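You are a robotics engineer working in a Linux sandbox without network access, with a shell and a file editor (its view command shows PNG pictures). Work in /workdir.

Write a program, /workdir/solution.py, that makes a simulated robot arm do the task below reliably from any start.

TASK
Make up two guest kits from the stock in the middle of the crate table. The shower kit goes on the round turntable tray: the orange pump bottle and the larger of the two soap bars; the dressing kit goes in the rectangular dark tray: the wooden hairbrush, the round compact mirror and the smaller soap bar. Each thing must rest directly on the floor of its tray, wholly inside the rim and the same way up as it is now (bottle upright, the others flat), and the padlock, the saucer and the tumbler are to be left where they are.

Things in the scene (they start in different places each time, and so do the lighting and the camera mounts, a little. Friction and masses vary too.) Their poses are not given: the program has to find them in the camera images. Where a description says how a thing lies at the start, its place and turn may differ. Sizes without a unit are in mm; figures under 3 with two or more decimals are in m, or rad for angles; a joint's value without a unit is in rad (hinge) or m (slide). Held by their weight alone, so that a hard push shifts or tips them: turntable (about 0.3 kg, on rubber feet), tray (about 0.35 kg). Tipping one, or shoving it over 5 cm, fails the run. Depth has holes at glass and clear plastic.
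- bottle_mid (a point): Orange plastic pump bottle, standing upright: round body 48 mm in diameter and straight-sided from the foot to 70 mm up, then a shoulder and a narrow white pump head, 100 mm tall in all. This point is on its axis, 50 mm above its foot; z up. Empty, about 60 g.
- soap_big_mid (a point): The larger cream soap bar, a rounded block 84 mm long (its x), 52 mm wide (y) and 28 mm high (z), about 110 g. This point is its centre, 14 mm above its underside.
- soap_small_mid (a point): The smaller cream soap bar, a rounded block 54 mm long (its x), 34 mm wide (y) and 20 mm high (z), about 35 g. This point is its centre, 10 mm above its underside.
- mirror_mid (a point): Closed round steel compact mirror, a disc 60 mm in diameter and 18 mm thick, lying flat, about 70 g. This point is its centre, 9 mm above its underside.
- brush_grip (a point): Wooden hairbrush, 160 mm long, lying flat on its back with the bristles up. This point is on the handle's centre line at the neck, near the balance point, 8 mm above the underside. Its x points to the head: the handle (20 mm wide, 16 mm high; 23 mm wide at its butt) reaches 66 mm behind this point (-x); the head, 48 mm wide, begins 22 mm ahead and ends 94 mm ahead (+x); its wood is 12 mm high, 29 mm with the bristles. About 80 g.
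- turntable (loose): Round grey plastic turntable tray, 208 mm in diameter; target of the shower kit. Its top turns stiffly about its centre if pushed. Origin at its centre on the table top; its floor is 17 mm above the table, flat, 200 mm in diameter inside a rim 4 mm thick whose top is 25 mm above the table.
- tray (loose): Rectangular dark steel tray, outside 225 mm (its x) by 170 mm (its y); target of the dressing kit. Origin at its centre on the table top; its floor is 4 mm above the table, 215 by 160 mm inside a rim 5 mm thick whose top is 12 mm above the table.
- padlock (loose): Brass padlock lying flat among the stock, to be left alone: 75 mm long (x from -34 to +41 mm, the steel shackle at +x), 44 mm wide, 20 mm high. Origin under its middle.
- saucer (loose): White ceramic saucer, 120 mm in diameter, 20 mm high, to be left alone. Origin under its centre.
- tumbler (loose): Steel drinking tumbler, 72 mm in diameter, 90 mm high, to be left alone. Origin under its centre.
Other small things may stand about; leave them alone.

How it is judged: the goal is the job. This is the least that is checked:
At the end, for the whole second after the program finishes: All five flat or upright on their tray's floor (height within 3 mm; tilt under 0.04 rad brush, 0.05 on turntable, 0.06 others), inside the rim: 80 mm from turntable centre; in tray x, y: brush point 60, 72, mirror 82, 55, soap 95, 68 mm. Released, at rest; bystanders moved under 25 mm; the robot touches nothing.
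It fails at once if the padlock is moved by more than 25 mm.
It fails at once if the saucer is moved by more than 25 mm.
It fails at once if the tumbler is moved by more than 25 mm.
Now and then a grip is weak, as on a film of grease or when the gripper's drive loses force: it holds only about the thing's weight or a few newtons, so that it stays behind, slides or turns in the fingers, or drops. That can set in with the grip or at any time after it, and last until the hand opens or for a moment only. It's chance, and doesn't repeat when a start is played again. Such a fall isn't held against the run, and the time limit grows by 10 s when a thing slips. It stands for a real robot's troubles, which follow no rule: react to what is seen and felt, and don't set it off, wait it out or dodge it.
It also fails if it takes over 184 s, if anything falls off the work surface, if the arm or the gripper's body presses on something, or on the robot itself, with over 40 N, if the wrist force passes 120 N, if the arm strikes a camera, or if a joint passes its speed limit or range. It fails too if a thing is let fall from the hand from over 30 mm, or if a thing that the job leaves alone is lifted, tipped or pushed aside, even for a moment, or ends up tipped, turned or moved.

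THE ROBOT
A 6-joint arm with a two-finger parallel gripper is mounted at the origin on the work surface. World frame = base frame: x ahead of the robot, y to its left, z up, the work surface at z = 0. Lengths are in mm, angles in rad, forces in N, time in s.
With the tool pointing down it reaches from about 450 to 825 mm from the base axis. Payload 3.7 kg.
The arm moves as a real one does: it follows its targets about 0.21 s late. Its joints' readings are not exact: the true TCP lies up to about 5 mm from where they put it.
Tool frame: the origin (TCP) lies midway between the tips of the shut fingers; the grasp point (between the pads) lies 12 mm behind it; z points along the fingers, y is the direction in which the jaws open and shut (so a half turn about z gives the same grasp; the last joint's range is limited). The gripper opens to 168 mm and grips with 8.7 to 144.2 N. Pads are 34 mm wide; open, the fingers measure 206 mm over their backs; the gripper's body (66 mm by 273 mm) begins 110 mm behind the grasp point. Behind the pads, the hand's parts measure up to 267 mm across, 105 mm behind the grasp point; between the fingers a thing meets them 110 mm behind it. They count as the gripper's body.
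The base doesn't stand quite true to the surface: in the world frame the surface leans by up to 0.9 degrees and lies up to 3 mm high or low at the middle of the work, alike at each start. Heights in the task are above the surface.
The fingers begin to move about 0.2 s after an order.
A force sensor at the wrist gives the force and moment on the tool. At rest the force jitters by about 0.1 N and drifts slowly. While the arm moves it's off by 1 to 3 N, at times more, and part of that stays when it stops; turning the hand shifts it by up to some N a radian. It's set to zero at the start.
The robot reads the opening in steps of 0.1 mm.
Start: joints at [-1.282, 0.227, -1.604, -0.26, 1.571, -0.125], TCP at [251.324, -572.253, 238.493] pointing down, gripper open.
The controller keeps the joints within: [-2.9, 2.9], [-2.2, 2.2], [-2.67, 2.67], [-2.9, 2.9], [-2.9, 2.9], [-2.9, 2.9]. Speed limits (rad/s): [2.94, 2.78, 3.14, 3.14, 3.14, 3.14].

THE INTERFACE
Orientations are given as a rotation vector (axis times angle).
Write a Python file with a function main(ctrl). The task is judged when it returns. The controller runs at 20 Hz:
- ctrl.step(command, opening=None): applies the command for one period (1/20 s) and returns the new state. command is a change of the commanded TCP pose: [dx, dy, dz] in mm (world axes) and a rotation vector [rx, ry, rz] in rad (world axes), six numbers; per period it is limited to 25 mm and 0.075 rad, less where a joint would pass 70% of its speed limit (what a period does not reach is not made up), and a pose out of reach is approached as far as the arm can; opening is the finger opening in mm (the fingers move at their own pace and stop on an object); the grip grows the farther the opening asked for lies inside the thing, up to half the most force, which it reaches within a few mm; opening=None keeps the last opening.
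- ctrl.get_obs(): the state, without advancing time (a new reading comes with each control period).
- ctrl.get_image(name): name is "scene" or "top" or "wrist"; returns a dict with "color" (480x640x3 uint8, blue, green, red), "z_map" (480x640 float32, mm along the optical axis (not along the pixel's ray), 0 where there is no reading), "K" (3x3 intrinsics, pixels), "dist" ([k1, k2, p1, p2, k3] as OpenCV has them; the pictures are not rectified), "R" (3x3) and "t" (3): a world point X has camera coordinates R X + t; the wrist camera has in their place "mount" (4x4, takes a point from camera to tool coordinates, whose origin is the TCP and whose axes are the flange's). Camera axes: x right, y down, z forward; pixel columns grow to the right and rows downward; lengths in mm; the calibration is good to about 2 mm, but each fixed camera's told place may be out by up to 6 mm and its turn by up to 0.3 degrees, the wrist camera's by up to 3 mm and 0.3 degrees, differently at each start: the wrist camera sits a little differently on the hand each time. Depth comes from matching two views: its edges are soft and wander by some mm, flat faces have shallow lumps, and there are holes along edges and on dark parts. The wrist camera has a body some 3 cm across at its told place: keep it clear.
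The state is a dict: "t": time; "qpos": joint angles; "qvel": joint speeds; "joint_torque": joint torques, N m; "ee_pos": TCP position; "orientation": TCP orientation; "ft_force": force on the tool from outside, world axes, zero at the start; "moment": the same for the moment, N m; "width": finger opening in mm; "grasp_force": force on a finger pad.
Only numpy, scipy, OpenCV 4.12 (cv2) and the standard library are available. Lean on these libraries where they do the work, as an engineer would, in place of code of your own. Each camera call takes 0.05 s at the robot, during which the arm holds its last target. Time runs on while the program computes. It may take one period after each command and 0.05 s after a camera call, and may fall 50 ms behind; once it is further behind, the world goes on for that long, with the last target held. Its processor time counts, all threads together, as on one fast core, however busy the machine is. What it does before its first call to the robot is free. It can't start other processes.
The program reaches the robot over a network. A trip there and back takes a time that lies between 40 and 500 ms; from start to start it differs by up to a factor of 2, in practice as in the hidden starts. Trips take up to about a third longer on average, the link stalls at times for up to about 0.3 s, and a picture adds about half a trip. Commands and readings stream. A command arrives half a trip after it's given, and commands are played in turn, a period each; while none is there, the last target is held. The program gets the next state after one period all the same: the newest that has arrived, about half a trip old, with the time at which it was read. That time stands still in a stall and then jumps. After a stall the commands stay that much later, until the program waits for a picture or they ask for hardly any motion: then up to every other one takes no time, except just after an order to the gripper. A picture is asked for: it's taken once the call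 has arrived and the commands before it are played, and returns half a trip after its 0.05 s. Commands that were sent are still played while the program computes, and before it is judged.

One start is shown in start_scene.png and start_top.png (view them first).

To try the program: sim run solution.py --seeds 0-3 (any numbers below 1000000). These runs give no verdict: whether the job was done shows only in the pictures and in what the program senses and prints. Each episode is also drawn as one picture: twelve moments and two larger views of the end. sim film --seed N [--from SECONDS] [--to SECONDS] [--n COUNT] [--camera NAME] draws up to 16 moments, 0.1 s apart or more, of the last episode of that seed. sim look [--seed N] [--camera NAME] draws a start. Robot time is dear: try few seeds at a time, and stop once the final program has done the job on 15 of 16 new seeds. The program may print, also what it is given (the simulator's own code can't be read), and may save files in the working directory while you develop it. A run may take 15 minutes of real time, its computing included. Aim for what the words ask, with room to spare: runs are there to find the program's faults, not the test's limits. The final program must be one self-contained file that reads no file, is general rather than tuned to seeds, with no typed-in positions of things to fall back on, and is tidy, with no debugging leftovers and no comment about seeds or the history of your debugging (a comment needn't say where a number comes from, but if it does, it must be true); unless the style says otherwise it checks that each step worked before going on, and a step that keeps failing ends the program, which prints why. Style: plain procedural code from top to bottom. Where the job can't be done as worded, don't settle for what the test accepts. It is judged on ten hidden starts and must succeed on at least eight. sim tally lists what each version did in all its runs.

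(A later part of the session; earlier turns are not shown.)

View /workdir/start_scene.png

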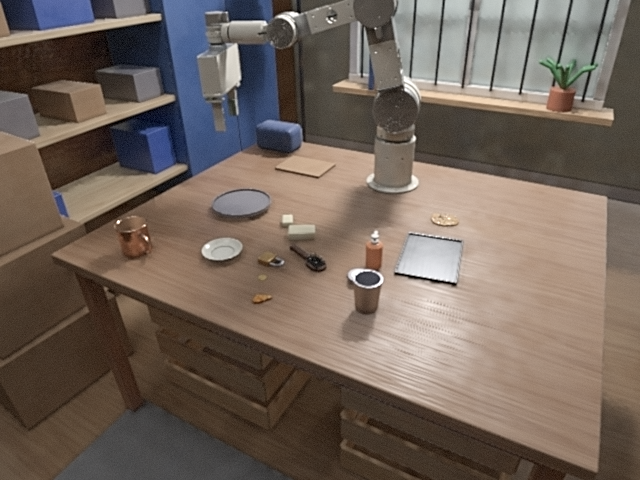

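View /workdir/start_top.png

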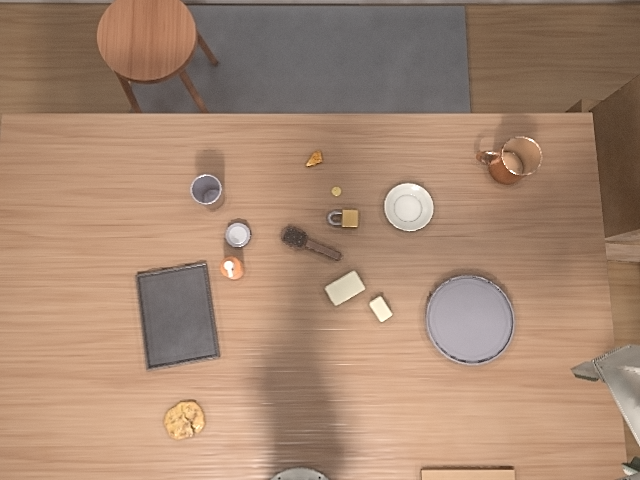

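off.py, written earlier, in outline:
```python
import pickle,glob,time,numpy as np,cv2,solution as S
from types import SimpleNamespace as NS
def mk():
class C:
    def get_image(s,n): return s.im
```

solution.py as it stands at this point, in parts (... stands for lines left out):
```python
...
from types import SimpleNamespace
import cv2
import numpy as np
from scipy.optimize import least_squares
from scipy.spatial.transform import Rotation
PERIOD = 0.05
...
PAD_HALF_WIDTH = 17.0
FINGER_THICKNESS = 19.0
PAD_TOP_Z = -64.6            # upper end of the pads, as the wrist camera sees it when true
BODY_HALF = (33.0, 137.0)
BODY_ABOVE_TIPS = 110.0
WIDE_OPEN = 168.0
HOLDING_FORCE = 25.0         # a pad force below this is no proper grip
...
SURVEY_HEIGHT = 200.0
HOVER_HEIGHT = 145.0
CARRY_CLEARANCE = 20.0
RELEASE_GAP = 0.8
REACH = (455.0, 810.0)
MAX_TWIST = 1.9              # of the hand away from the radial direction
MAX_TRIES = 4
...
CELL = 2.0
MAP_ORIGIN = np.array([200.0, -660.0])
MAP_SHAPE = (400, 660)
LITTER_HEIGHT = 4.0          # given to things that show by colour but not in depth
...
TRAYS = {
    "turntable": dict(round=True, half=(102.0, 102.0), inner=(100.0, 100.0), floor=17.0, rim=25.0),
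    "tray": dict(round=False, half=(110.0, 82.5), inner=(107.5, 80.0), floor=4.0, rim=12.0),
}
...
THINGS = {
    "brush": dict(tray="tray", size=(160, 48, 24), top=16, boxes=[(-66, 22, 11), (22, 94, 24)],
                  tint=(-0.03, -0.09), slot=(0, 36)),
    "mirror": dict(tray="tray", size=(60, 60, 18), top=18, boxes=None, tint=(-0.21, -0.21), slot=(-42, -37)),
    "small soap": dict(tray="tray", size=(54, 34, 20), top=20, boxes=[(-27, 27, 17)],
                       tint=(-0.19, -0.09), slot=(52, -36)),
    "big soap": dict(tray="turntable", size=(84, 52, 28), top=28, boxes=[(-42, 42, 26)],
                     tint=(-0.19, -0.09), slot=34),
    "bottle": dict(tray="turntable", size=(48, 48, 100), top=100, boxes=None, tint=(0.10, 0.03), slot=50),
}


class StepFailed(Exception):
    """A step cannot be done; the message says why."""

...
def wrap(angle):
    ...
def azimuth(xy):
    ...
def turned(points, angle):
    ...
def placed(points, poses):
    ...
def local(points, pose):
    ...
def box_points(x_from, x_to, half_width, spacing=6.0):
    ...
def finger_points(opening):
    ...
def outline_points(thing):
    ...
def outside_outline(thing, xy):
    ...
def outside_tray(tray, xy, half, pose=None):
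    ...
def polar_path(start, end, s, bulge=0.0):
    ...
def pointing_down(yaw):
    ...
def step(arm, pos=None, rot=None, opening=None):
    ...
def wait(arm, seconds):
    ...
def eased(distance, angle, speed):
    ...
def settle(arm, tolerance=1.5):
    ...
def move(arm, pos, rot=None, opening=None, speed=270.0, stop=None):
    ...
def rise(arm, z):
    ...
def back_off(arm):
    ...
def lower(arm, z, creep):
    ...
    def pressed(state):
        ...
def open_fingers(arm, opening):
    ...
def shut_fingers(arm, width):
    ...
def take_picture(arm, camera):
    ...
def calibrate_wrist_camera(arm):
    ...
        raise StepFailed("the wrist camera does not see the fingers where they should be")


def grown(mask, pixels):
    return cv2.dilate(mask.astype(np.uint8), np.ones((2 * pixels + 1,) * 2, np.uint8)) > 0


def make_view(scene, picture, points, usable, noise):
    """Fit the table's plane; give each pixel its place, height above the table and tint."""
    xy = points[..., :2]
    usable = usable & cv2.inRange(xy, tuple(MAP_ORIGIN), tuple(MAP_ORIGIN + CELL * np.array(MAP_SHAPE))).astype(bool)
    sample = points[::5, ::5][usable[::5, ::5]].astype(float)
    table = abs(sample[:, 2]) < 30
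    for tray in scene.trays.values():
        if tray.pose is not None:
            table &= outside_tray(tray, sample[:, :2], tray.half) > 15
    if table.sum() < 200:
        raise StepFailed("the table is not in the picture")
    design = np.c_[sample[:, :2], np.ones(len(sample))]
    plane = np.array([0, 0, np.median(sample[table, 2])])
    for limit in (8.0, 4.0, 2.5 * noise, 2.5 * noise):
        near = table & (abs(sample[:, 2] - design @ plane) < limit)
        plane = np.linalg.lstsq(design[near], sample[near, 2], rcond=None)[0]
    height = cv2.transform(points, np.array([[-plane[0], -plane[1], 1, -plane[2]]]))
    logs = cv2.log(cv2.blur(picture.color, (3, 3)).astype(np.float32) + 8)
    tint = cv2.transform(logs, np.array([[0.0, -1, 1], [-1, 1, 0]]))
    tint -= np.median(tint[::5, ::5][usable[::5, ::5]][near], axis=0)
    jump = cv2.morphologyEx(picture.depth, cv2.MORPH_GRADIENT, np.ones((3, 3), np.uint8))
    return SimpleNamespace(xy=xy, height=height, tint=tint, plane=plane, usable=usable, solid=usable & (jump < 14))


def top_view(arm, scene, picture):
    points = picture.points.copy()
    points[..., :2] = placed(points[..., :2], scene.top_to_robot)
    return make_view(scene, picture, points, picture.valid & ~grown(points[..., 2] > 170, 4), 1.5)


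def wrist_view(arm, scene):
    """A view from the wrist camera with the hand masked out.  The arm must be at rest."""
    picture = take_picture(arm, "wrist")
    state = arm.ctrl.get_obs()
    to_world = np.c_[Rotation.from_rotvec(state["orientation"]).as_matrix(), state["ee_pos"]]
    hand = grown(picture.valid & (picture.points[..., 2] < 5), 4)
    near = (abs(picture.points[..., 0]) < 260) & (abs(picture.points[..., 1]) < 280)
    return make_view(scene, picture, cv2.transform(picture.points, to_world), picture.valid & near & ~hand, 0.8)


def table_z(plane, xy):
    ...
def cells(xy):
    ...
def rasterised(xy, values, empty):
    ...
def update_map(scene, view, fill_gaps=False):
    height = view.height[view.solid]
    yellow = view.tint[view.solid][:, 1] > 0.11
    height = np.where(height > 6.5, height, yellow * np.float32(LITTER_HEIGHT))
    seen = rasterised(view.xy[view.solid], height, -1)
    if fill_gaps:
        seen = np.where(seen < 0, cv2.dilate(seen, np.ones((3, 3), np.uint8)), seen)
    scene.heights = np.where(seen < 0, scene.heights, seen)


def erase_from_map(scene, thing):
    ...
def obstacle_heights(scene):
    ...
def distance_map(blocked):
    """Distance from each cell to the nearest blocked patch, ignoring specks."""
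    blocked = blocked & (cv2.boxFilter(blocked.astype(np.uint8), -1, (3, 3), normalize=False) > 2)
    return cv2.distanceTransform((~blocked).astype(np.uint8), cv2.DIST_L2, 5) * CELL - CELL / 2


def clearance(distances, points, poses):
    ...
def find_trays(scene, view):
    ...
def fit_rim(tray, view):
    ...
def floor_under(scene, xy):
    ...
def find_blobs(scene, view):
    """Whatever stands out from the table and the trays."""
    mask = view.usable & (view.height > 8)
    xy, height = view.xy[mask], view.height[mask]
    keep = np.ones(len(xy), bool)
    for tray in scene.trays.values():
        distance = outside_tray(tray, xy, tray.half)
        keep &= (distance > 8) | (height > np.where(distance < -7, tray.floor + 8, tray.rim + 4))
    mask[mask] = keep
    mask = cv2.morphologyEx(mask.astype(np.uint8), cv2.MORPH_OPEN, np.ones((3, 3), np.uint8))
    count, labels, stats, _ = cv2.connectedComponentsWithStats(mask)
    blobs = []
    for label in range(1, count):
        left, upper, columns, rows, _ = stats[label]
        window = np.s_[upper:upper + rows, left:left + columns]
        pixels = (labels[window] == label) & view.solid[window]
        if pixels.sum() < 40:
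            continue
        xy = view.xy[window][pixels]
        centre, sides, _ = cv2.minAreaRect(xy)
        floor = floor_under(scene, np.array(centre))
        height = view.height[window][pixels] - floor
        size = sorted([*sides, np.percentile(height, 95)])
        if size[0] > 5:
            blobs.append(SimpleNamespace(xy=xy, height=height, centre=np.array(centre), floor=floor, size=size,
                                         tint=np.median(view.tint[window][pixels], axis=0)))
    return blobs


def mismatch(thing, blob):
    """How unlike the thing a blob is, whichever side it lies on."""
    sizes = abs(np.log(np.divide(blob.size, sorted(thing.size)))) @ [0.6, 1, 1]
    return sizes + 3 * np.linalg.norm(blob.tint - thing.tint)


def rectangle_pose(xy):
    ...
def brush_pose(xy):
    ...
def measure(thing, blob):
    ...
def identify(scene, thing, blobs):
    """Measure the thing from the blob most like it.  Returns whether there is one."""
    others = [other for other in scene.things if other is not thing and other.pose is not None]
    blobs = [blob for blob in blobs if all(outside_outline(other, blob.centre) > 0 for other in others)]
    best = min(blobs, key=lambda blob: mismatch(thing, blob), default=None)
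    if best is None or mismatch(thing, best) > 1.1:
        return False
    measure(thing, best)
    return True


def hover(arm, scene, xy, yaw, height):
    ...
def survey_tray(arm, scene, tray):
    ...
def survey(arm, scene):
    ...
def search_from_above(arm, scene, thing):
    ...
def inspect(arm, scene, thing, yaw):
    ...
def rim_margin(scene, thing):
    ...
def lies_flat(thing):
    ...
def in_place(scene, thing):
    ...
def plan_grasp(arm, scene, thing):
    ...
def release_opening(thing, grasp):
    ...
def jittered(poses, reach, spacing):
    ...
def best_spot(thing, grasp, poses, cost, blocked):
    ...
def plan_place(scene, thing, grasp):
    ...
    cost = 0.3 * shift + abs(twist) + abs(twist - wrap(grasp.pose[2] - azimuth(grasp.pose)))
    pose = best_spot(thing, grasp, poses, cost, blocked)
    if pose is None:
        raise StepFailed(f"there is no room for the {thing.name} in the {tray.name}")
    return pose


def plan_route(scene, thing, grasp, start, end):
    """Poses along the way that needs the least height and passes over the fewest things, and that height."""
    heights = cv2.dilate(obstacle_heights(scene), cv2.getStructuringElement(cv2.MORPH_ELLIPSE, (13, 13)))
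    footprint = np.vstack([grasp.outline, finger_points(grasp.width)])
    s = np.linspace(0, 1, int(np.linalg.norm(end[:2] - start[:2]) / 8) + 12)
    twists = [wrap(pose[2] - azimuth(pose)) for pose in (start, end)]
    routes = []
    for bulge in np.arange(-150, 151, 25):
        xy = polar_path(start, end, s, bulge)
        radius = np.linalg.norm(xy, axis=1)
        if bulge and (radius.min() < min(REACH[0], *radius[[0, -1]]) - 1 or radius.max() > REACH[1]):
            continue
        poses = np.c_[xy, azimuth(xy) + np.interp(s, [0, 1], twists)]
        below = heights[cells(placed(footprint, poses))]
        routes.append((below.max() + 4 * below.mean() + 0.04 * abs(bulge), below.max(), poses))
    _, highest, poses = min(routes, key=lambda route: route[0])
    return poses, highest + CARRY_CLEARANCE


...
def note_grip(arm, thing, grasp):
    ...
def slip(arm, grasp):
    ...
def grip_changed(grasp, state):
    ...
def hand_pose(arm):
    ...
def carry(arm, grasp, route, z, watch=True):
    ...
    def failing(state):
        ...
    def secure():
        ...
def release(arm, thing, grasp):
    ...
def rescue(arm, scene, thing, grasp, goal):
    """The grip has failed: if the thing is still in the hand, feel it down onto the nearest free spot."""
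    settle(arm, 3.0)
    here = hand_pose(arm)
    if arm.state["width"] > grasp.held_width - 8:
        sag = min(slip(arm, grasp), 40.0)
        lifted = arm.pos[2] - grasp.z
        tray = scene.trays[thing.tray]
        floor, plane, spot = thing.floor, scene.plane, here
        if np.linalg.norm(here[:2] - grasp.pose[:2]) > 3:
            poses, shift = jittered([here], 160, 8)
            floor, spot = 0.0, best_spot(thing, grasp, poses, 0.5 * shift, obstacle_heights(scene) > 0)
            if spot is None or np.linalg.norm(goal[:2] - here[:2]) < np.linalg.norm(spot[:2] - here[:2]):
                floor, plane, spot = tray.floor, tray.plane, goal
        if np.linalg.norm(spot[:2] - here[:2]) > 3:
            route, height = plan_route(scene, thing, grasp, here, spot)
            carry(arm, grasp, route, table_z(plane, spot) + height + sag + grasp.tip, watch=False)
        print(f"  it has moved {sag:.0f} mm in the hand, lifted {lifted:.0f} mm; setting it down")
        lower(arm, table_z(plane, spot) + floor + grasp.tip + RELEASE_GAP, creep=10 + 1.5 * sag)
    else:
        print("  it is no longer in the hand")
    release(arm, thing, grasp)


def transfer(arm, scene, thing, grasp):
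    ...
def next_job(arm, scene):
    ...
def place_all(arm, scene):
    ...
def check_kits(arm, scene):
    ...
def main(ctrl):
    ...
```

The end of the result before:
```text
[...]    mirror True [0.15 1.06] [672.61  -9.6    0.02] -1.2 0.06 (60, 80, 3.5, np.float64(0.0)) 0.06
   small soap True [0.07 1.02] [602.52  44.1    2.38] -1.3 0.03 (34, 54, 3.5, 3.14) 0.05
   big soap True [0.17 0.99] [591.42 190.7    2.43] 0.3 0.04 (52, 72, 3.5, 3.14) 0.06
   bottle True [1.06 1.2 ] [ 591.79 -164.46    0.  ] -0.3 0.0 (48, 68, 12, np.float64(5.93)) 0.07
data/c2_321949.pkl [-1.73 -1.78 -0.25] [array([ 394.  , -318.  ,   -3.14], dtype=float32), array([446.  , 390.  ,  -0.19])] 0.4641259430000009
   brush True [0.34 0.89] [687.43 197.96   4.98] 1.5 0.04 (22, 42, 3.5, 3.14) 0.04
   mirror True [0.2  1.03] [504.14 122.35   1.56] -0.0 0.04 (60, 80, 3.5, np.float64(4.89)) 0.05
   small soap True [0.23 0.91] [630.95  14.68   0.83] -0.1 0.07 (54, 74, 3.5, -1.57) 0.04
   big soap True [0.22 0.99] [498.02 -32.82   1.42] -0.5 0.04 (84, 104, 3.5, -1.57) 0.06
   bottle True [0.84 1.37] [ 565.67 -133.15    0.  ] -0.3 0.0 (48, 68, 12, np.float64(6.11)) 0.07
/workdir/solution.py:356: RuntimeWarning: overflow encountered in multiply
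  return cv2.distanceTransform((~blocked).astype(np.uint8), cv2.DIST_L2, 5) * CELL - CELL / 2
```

```bash
cd /workdir; cat > off2.py <<'E'
from off import *
np.set_printoptions(precision=2,suppress=True);T=[]
for f in sorted(glob.glob('data/c[12]_*')):
    d=pickle.load(open(f,'rb')); c=C(); sc=mk(); arm=NS(ctrl=c,rays={},camera_shift=np.zeros(3),state=d['w'][0][1])
    c.im=d['w'][0][0]; S.calibrate_wrist_camera(arm)
    c.im=d['top'][0]; v=S.top_view(arm,sc,S.take_picture(arm,'top')); S.find_trays(sc,v); S.update_map(sc,v,True); B=S.find_blobs(sc,v)
    th=sc.things[-1]; b=min(B,key=lambda b:S.mismatch(th,b)); print(np.array(b.size),b.tint,len(b.xy),S.mismatch(th,b))
    def pic(): return cv2.applyColorMap(np.clip(np.sqrt(S.obstacle_heights(sc))*30,0,255).astype(np.uint8),cv2.COLORMAP_TURBO)[::-1,::-1]
    if 'c1' in f:
      for c.im,c.o in d['w']:
        v=S.wrist_view(arm,sc);S.update_map(sc,v);B=S.find_blobs(sc,v)
        b=min(B,key=lambda b:S.mismatch(th,b)); print('    ',np.array(b.size),b.tint,len(b.xy),S.mismatch(th,b))
    T.append(pic())
cv2.imwrite('pics/m.png',np.vstack([np.hstack(T[i:i+3]) for i in (0,3,6)]))
E
python3 off2.py
```

View /workdir/pics/m.png

```text
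[ 32.21  33.82 100.02] [ 0.01 -0.06] 128 0.9796531062855092
     [14.6  63.61 75.83] [0.19 0.15] 1933 1.7322445540179485
     [43.92 44.55 99.96] [0.17 0.05] 1393 0.33612842684121946
     [20.46 43.63 45.62] [-0.04  0.09] 904 1.8588769680032695
     [36.59 44.61 99.65] [0.21 0.09] 3298 0.608706930207124
     [42.91 44.2  99.81] [0.22 0.09] 2969 0.549522722061665
     [44.55 45.01 99.96] [0.17 0.04] 2305 0.3242073897186116
[35.56 35.81 99.43] [ 0.06 -0.04] 169 0.7344285171328162
     [39.73 63.41 89.7 ] [-0.04 -0.07] 1671 1.0224861764303643
     [29.48 45.52 99.05] [0.21 0.14] 1752 0.8291755243046788
     [37.74 45.26 99.53] [0.22 0.16] 2394 0.7463482190097935
     [20.47 46.63 78.08] [-0.06  0.19] 3482 1.4524078119857644
     [20.51 47.88 75.42] [-0.05  0.19] 3425 1.4631216195081453
     [ 37.02  47.53 100.06] [0.19 0.1 ] 5510 0.5190568023182947
[31.87 34.75 97.62] [ 0.01 -0.05] 172 0.9545516010352055
     [39.98 45.81 99.82] [0.19 0.12] 2797 0.5318009517806719
     [ 39.19  42.74 100.08] [0.16 0.1 ] 1946 0.5118974128467384
     [20.5  46.51 75.34] [-0.03  0.2 ] 2155 1.4485555043527305
     [34.43 46.48 84.76] [0.22 0.17] 4319 0.9403155456321202
     [ 43.82  44.36 100.06] [0.13 0.05] 2113 0.23314704331874514
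     [28.52 51.25 84.29] [-0.21 -0.12] 5583 1.5707427355821126
[28.8  36.18 99.57] [ 0.1  -0.03] 134 0.7611015759137436
[30.86 36.23 99.26] [0.1  0.03] 130 0.5669086515061788
[36.27 38.65 98.16] [ 0.09 -0.01] 181 0.5212811499991272
[32.86 34.31 98.84] [-0.06 -0.04] 153 1.084834195679599
[31.23 35.25 98.85] [-0.04 -0.05] 163 1.0642976430798625
[26.12 41.61 98.68] [ 0.02 -0.03] 177 0.8370532626182652
```

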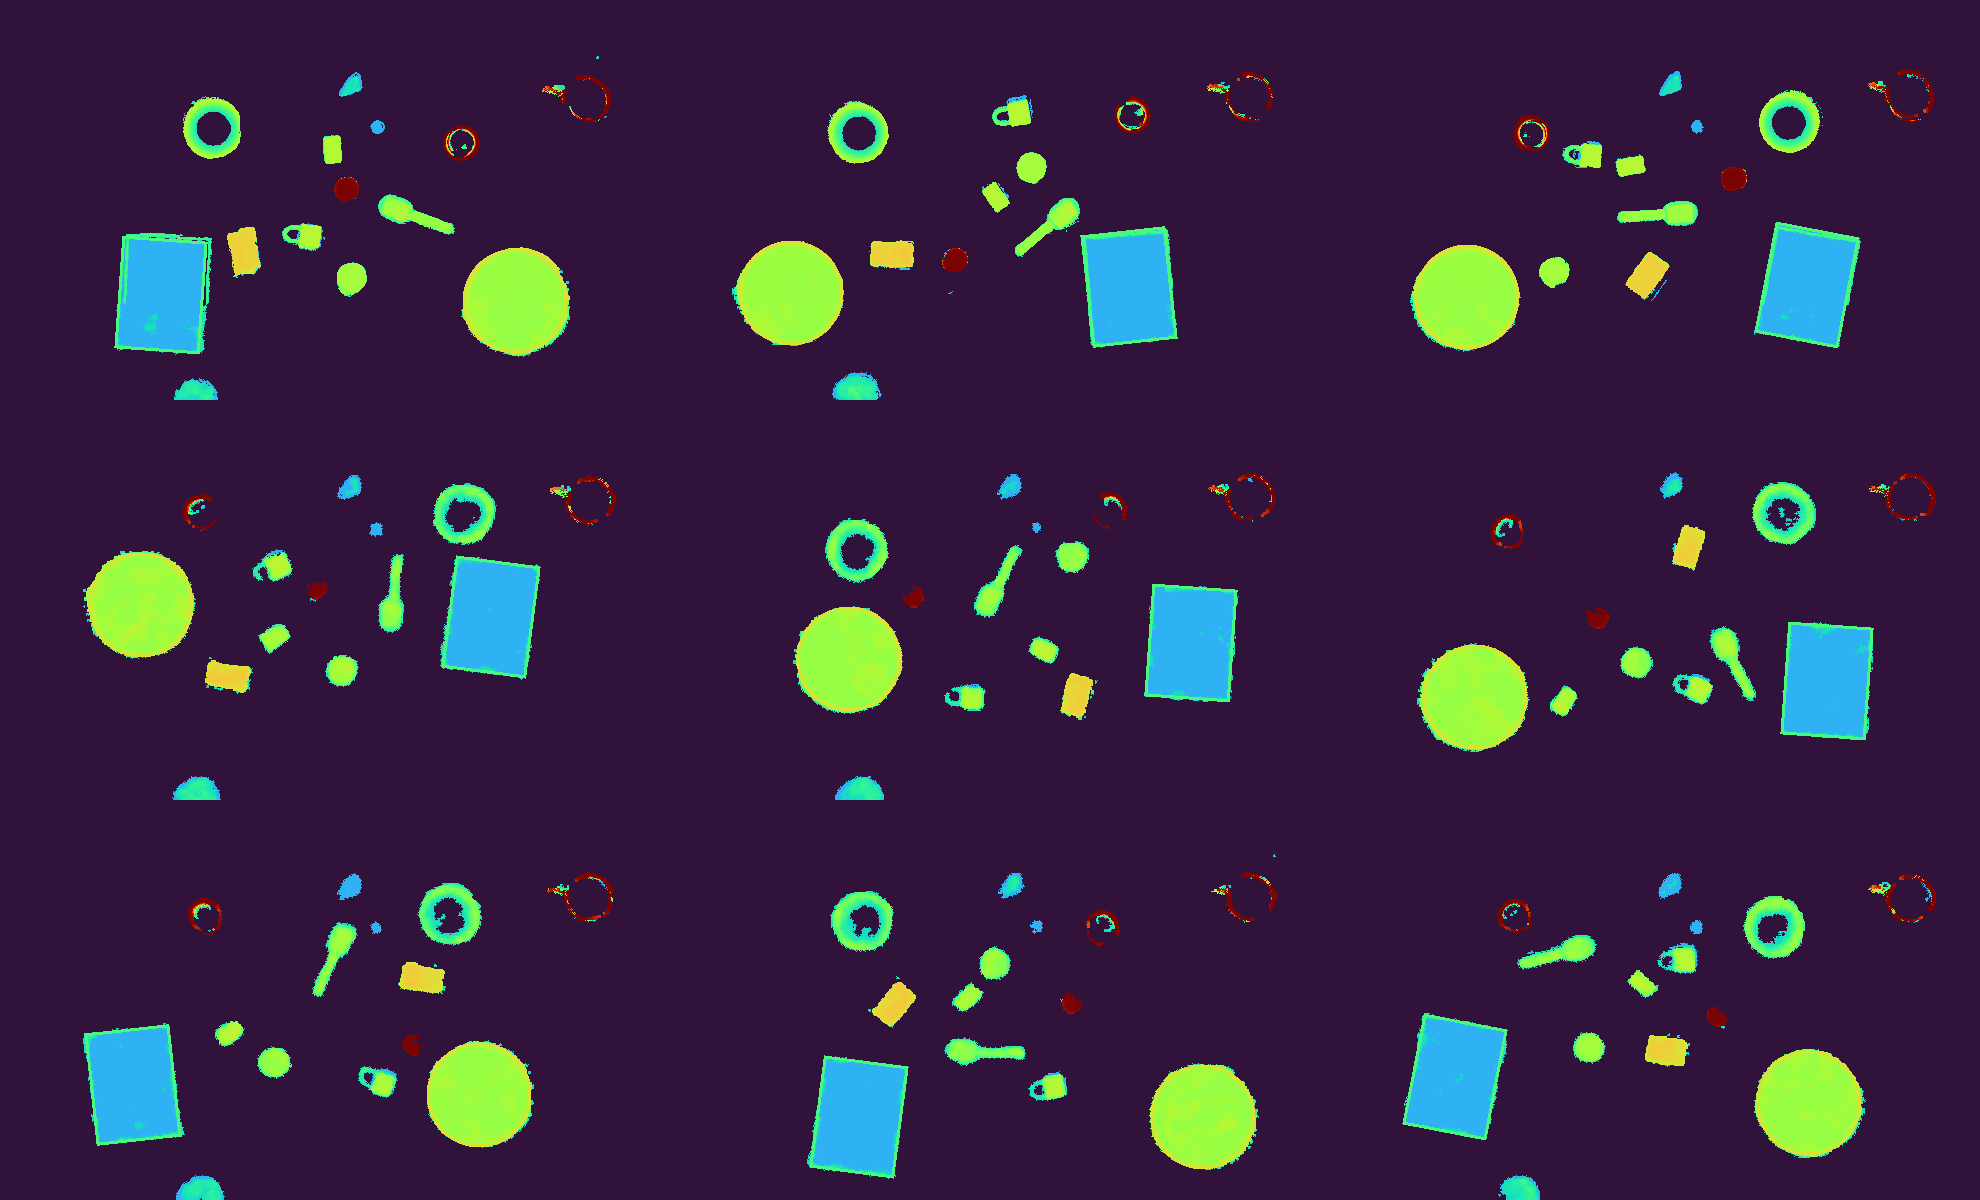

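```bash
cd /workdir; python3 - <<'E'
s=open('solution.py').read()
def R(a,b):
    global s
    assert s.count(a)==1,(a,s.count(a)); s=s.replace(a,b)
R("def make_view(scene, picture, points, usable, noise):","def make_view(scene, picture, points, usable, noise, max_jump):")
R("solid=usable & (jump < 14))","solid=usable & (jump < max_jump))")
R("170, 4), 1.5)","170, 4), 1.5, 45)")
R("~hand, 0.8)","~hand, 0.8, 14)")
R("    yellow = view.tint[view.solid][:, 1] > 0.11\n","    yellow = (view.tint[..., 1] - view.tint[..., 0])[view.solid] > 0.15\n")
R("    scene.heights = np.where(seen < 0, scene.heights, seen)","    # A cell is lowered only where the table itself is seen.\n    bare = (seen >= 0) & (seen <= LITTER_HEIGHT)\n    scene.heights = np.where(bare, seen, np.maximum(scene.heights, seen))")
R("tint=(0.10, 0.03)","tint=(0.19, 0.10)")
R("""        if size[0] > 5:
""","""        if size[0] > 5 and height.min() < 80:
""")
R("tint=np.median(view.tint[window][pixels], axis=0)))","tint=np.median(view.tint[window][pixels][height < 80], axis=0)))")
R("""        if pixels.sum() < 40:
""","""        if pixels.sum() < 40 or cut[window][labels[window] == label].sum() > 12:
""")
R("""    blobs = []
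""","""    cut = grown(np.pad(view.hidden[1:-1, 1:-1], 1, constant_values=True), 1)
    blobs = []
""")
R('''"""Whatever stands out from the table and the trays."""''','''"""Whatever stands out from the table and the trays and is seen whole."""''')
R("plane=plane, usable=usable, solid","plane=plane, usable=usable,\n                           hidden=picture.valid & ~usable, solid")
R("mismatch(thing, best) > 1.1","mismatch(thing, best) > 0.85")
R("return sizes + 3 * np.linalg.norm(blob.tint - thing.tint)","tint = np.linalg.norm(blob.tint - thing.tint)\n    return sizes + 2 * tint + 10 * max(tint - 0.18, 0)")
R("return cv2.distanceTransform((~blocked).astype(np.uint8), cv2.DIST_L2, 5) * CELL - CELL / 2","return (np.minimum(cv2.distanceTransform((~blocked).astype(np.uint8), cv2.DIST_L2, 5), 100) - 0.5) * CELL")
open('solution.py','w').write(s)
E
python3 off2.py; python3 off.py | grep -v view | cut -c1-130
cat > mkdev.sh <<'E'
cat solution.py > dev.py; cat >> dev.py <<'F'

import pickle, traceback, os
_main=main
class Proxy:
    def __init__(s,c): s.c=c; s.log=[]; s.ims=[]
    def step(s,cmd,opening=None):
        o=s.c.step(cmd,opening); s.log.append((np.array(cmd),opening,o)); return o
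    def get_obs(s): return s.c.get_obs()
    def get_image(s,n):
        im=s.c.get_image(n); s.ims.append((n,im,s.c.get_obs())); return im
def _wrap(name,fmt):
    f=globals()[name]
    def g(*a,**k):
        r=f(*a,**k); fmt(r,*a); return r
    globals()[name]=g
_sl=[]
_wrap('slip',lambda r,arm,g:_sl.append(round(float(r),1)))
def _rel(r,arm,th,g):
    print(f'   [{th.name} w {g.held_width:.1f} tip {g.tip} open {g.opening} face {g.face.sum()} slips {_sl} t {arm.state["t"]:.1f}]'); _sl.clear()
_wrap('release',_rel)
_wrap('plan_route',lambda r,sc,th,g,a,b:print(f'   [route {a.round(1)} -> {b.round(1)} h {r[1]:.0f}]'))
def main(ctrl):
    np.set_printoptions(suppress=True)
    p=Proxy(ctrl)
    try: _main(p)
    finally:
        key=abs(int(next(i for n,i,o in p.ims if n=='top')['t'][0]*1000)); print('key',key)
        pickle.dump((p.log,p.ims),open(f'/workdir/data/r_{key}.pkl','wb'))
F
E
df -h . | tail -1
```

View /workdir/pics/m.png

```text
[47.13 59.17 99.05] [0.14 0.05] 342 0.3756573216966715
     [ 19.78  49.44 159.22] [-0.07 -0.15] 3073 3.552364794402732
     [43.92 44.55 99.96] [0.21 0.09] 1393 0.1630274648192968
data/c1_275602.pkl [1.91 0.78 1.04] [array([ 398.  , -370.  ,   -3.14], dtype=float32), array([410.  , 338.  ,  -0.07])] 0.3462958
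   brush True [0.27 1.18] [ 559.23 -175.88    1.22] -1.1 0.0 (22, 42, 3.5, 0) 0.04
   mirror True [0.13 0.79] [438.86 -37.69   1.91] -0.1 0.04 (60, 80, 3.5, np.float64(4.36)) 0.04
   small soap True [0.21 0.85] [693.17   7.51   3.12] -1.1 0.01 (34, 54, 3.5, 3.14) 0.03
   big soap True [0.25 0.86] [491.76 179.75   0.22] -0.6 0.02 (52, 64, 3.5, 0) 0.04
   bottle True [0.38 1.84] [613.62 -24.01   0.  ] 0.0 0.0 (48, 68, 12, np.float64(0.17)) 0.05
     turntable [ 400.18 -377.17   -3.14]
     brush [0.3  2.51] [ 564.04 -187.25    1.21] 0.9 0.006
     brush [0.2  1.77] [ 561.59 -184.65    1.21] 1.0 0.006
     small soap [0.1  1.81] [699.83  -4.97   0.07] 0.0 0.018
     bottle [0.16 1.57] [620.94 -33.11   0.  ] 0.1 0.0
     tray [415.47 327.27  -0.05]
     tray [419.54 327.12  -0.04]
     small soap [0.14 2.27] [699.32  -3.77   0.07] -0.1 0.008
     bottle [0.32 4.66] [620.88 -30.56   0.  ] -0.2 0.0
     small soap [0.12 2.26] [700.9   -5.56   0.06] -0.1 0.004
     mirror [0.1  0.88] [443.27 -43.8    0.31] 0.2 0.0
     small soap [0.12 1.  ] [699.52  -5.57   0.09] -0.1 0.006
     bottle [0.15 1.45] [620.91 -33.68   0.  ] 0.1 0.0
data/c1_293581.pkl [ 2.53 -1.65  0.94] [array([414., 398.,   0.], dtype=float32), array([ 426.  , -278.  ,   -3.03])] 0.3446428700
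   brush True [0.3  1.25] [ 538.03 -102.04    5.41] 3.5 0.08 (22, 42, 3.5, 0) 0.03
   mirror True [0.13 0.85] [664.43 -80.29   0.78] -1.1 0.08 (60, 80, 3.5, np.float64(5.41)) 0.04
   small soap True [0.19 0.93] [606.61  -9.51   0.66] -0.6 0.06 (34, 54, 3.5, 0) 0.03
   big soap True [0.29 0.99] [493.43 197.2    1.5 ] 0.6 0.06 (52, 72, 3.5, 0) 0.04
/dev/vda        252G  1.9G   80G   3% /
Traceback (most recent call last):
  File "/workdir/off2.py", line 12, in <module>
    b=min(B,key=lambda b:S.mismatch(th,b)); print('    ',np.array(b.size),b.tint,len(b.xy),S.mismatch(th,b))
ValueError: min() iterable argument is empty
Traceback (most recent call last):
  File "/workdir/off.py", line 17, in <module>
    t=time.process_time();ok=S.identify(sc,th,B); g=S.plan_grasp(arm,sc,th); t=time.process_time()-t
                                                    ~~~~~~~~~~~~^^^^^^^^^^^
  File "/workdir/solution.py", line 585, in plan_grasp
    erase_from_map(scene, thing)
    ~~~~~~~~~~~~~~^^^^^^^^^^^^^^
  File "/workdir/solution.py", line 345, in erase_from_map
    scene.heights[outside_outline(thing, scene.grid) < 7] = 0
                  ~~~~~~~~~~~~~~~^^^^^^^^^^^^^^^^^^^
  File "/workdir/solution.py", line 111, in outside_outline
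    p = local(xy, thing.pose)
  File "/workdir/solution.py", line 88, in local
    return turned(points - pose[:2], -pose[2])
                           ~~~~^^^^
TypeError: 'NoneType' object is not subscriptable
```

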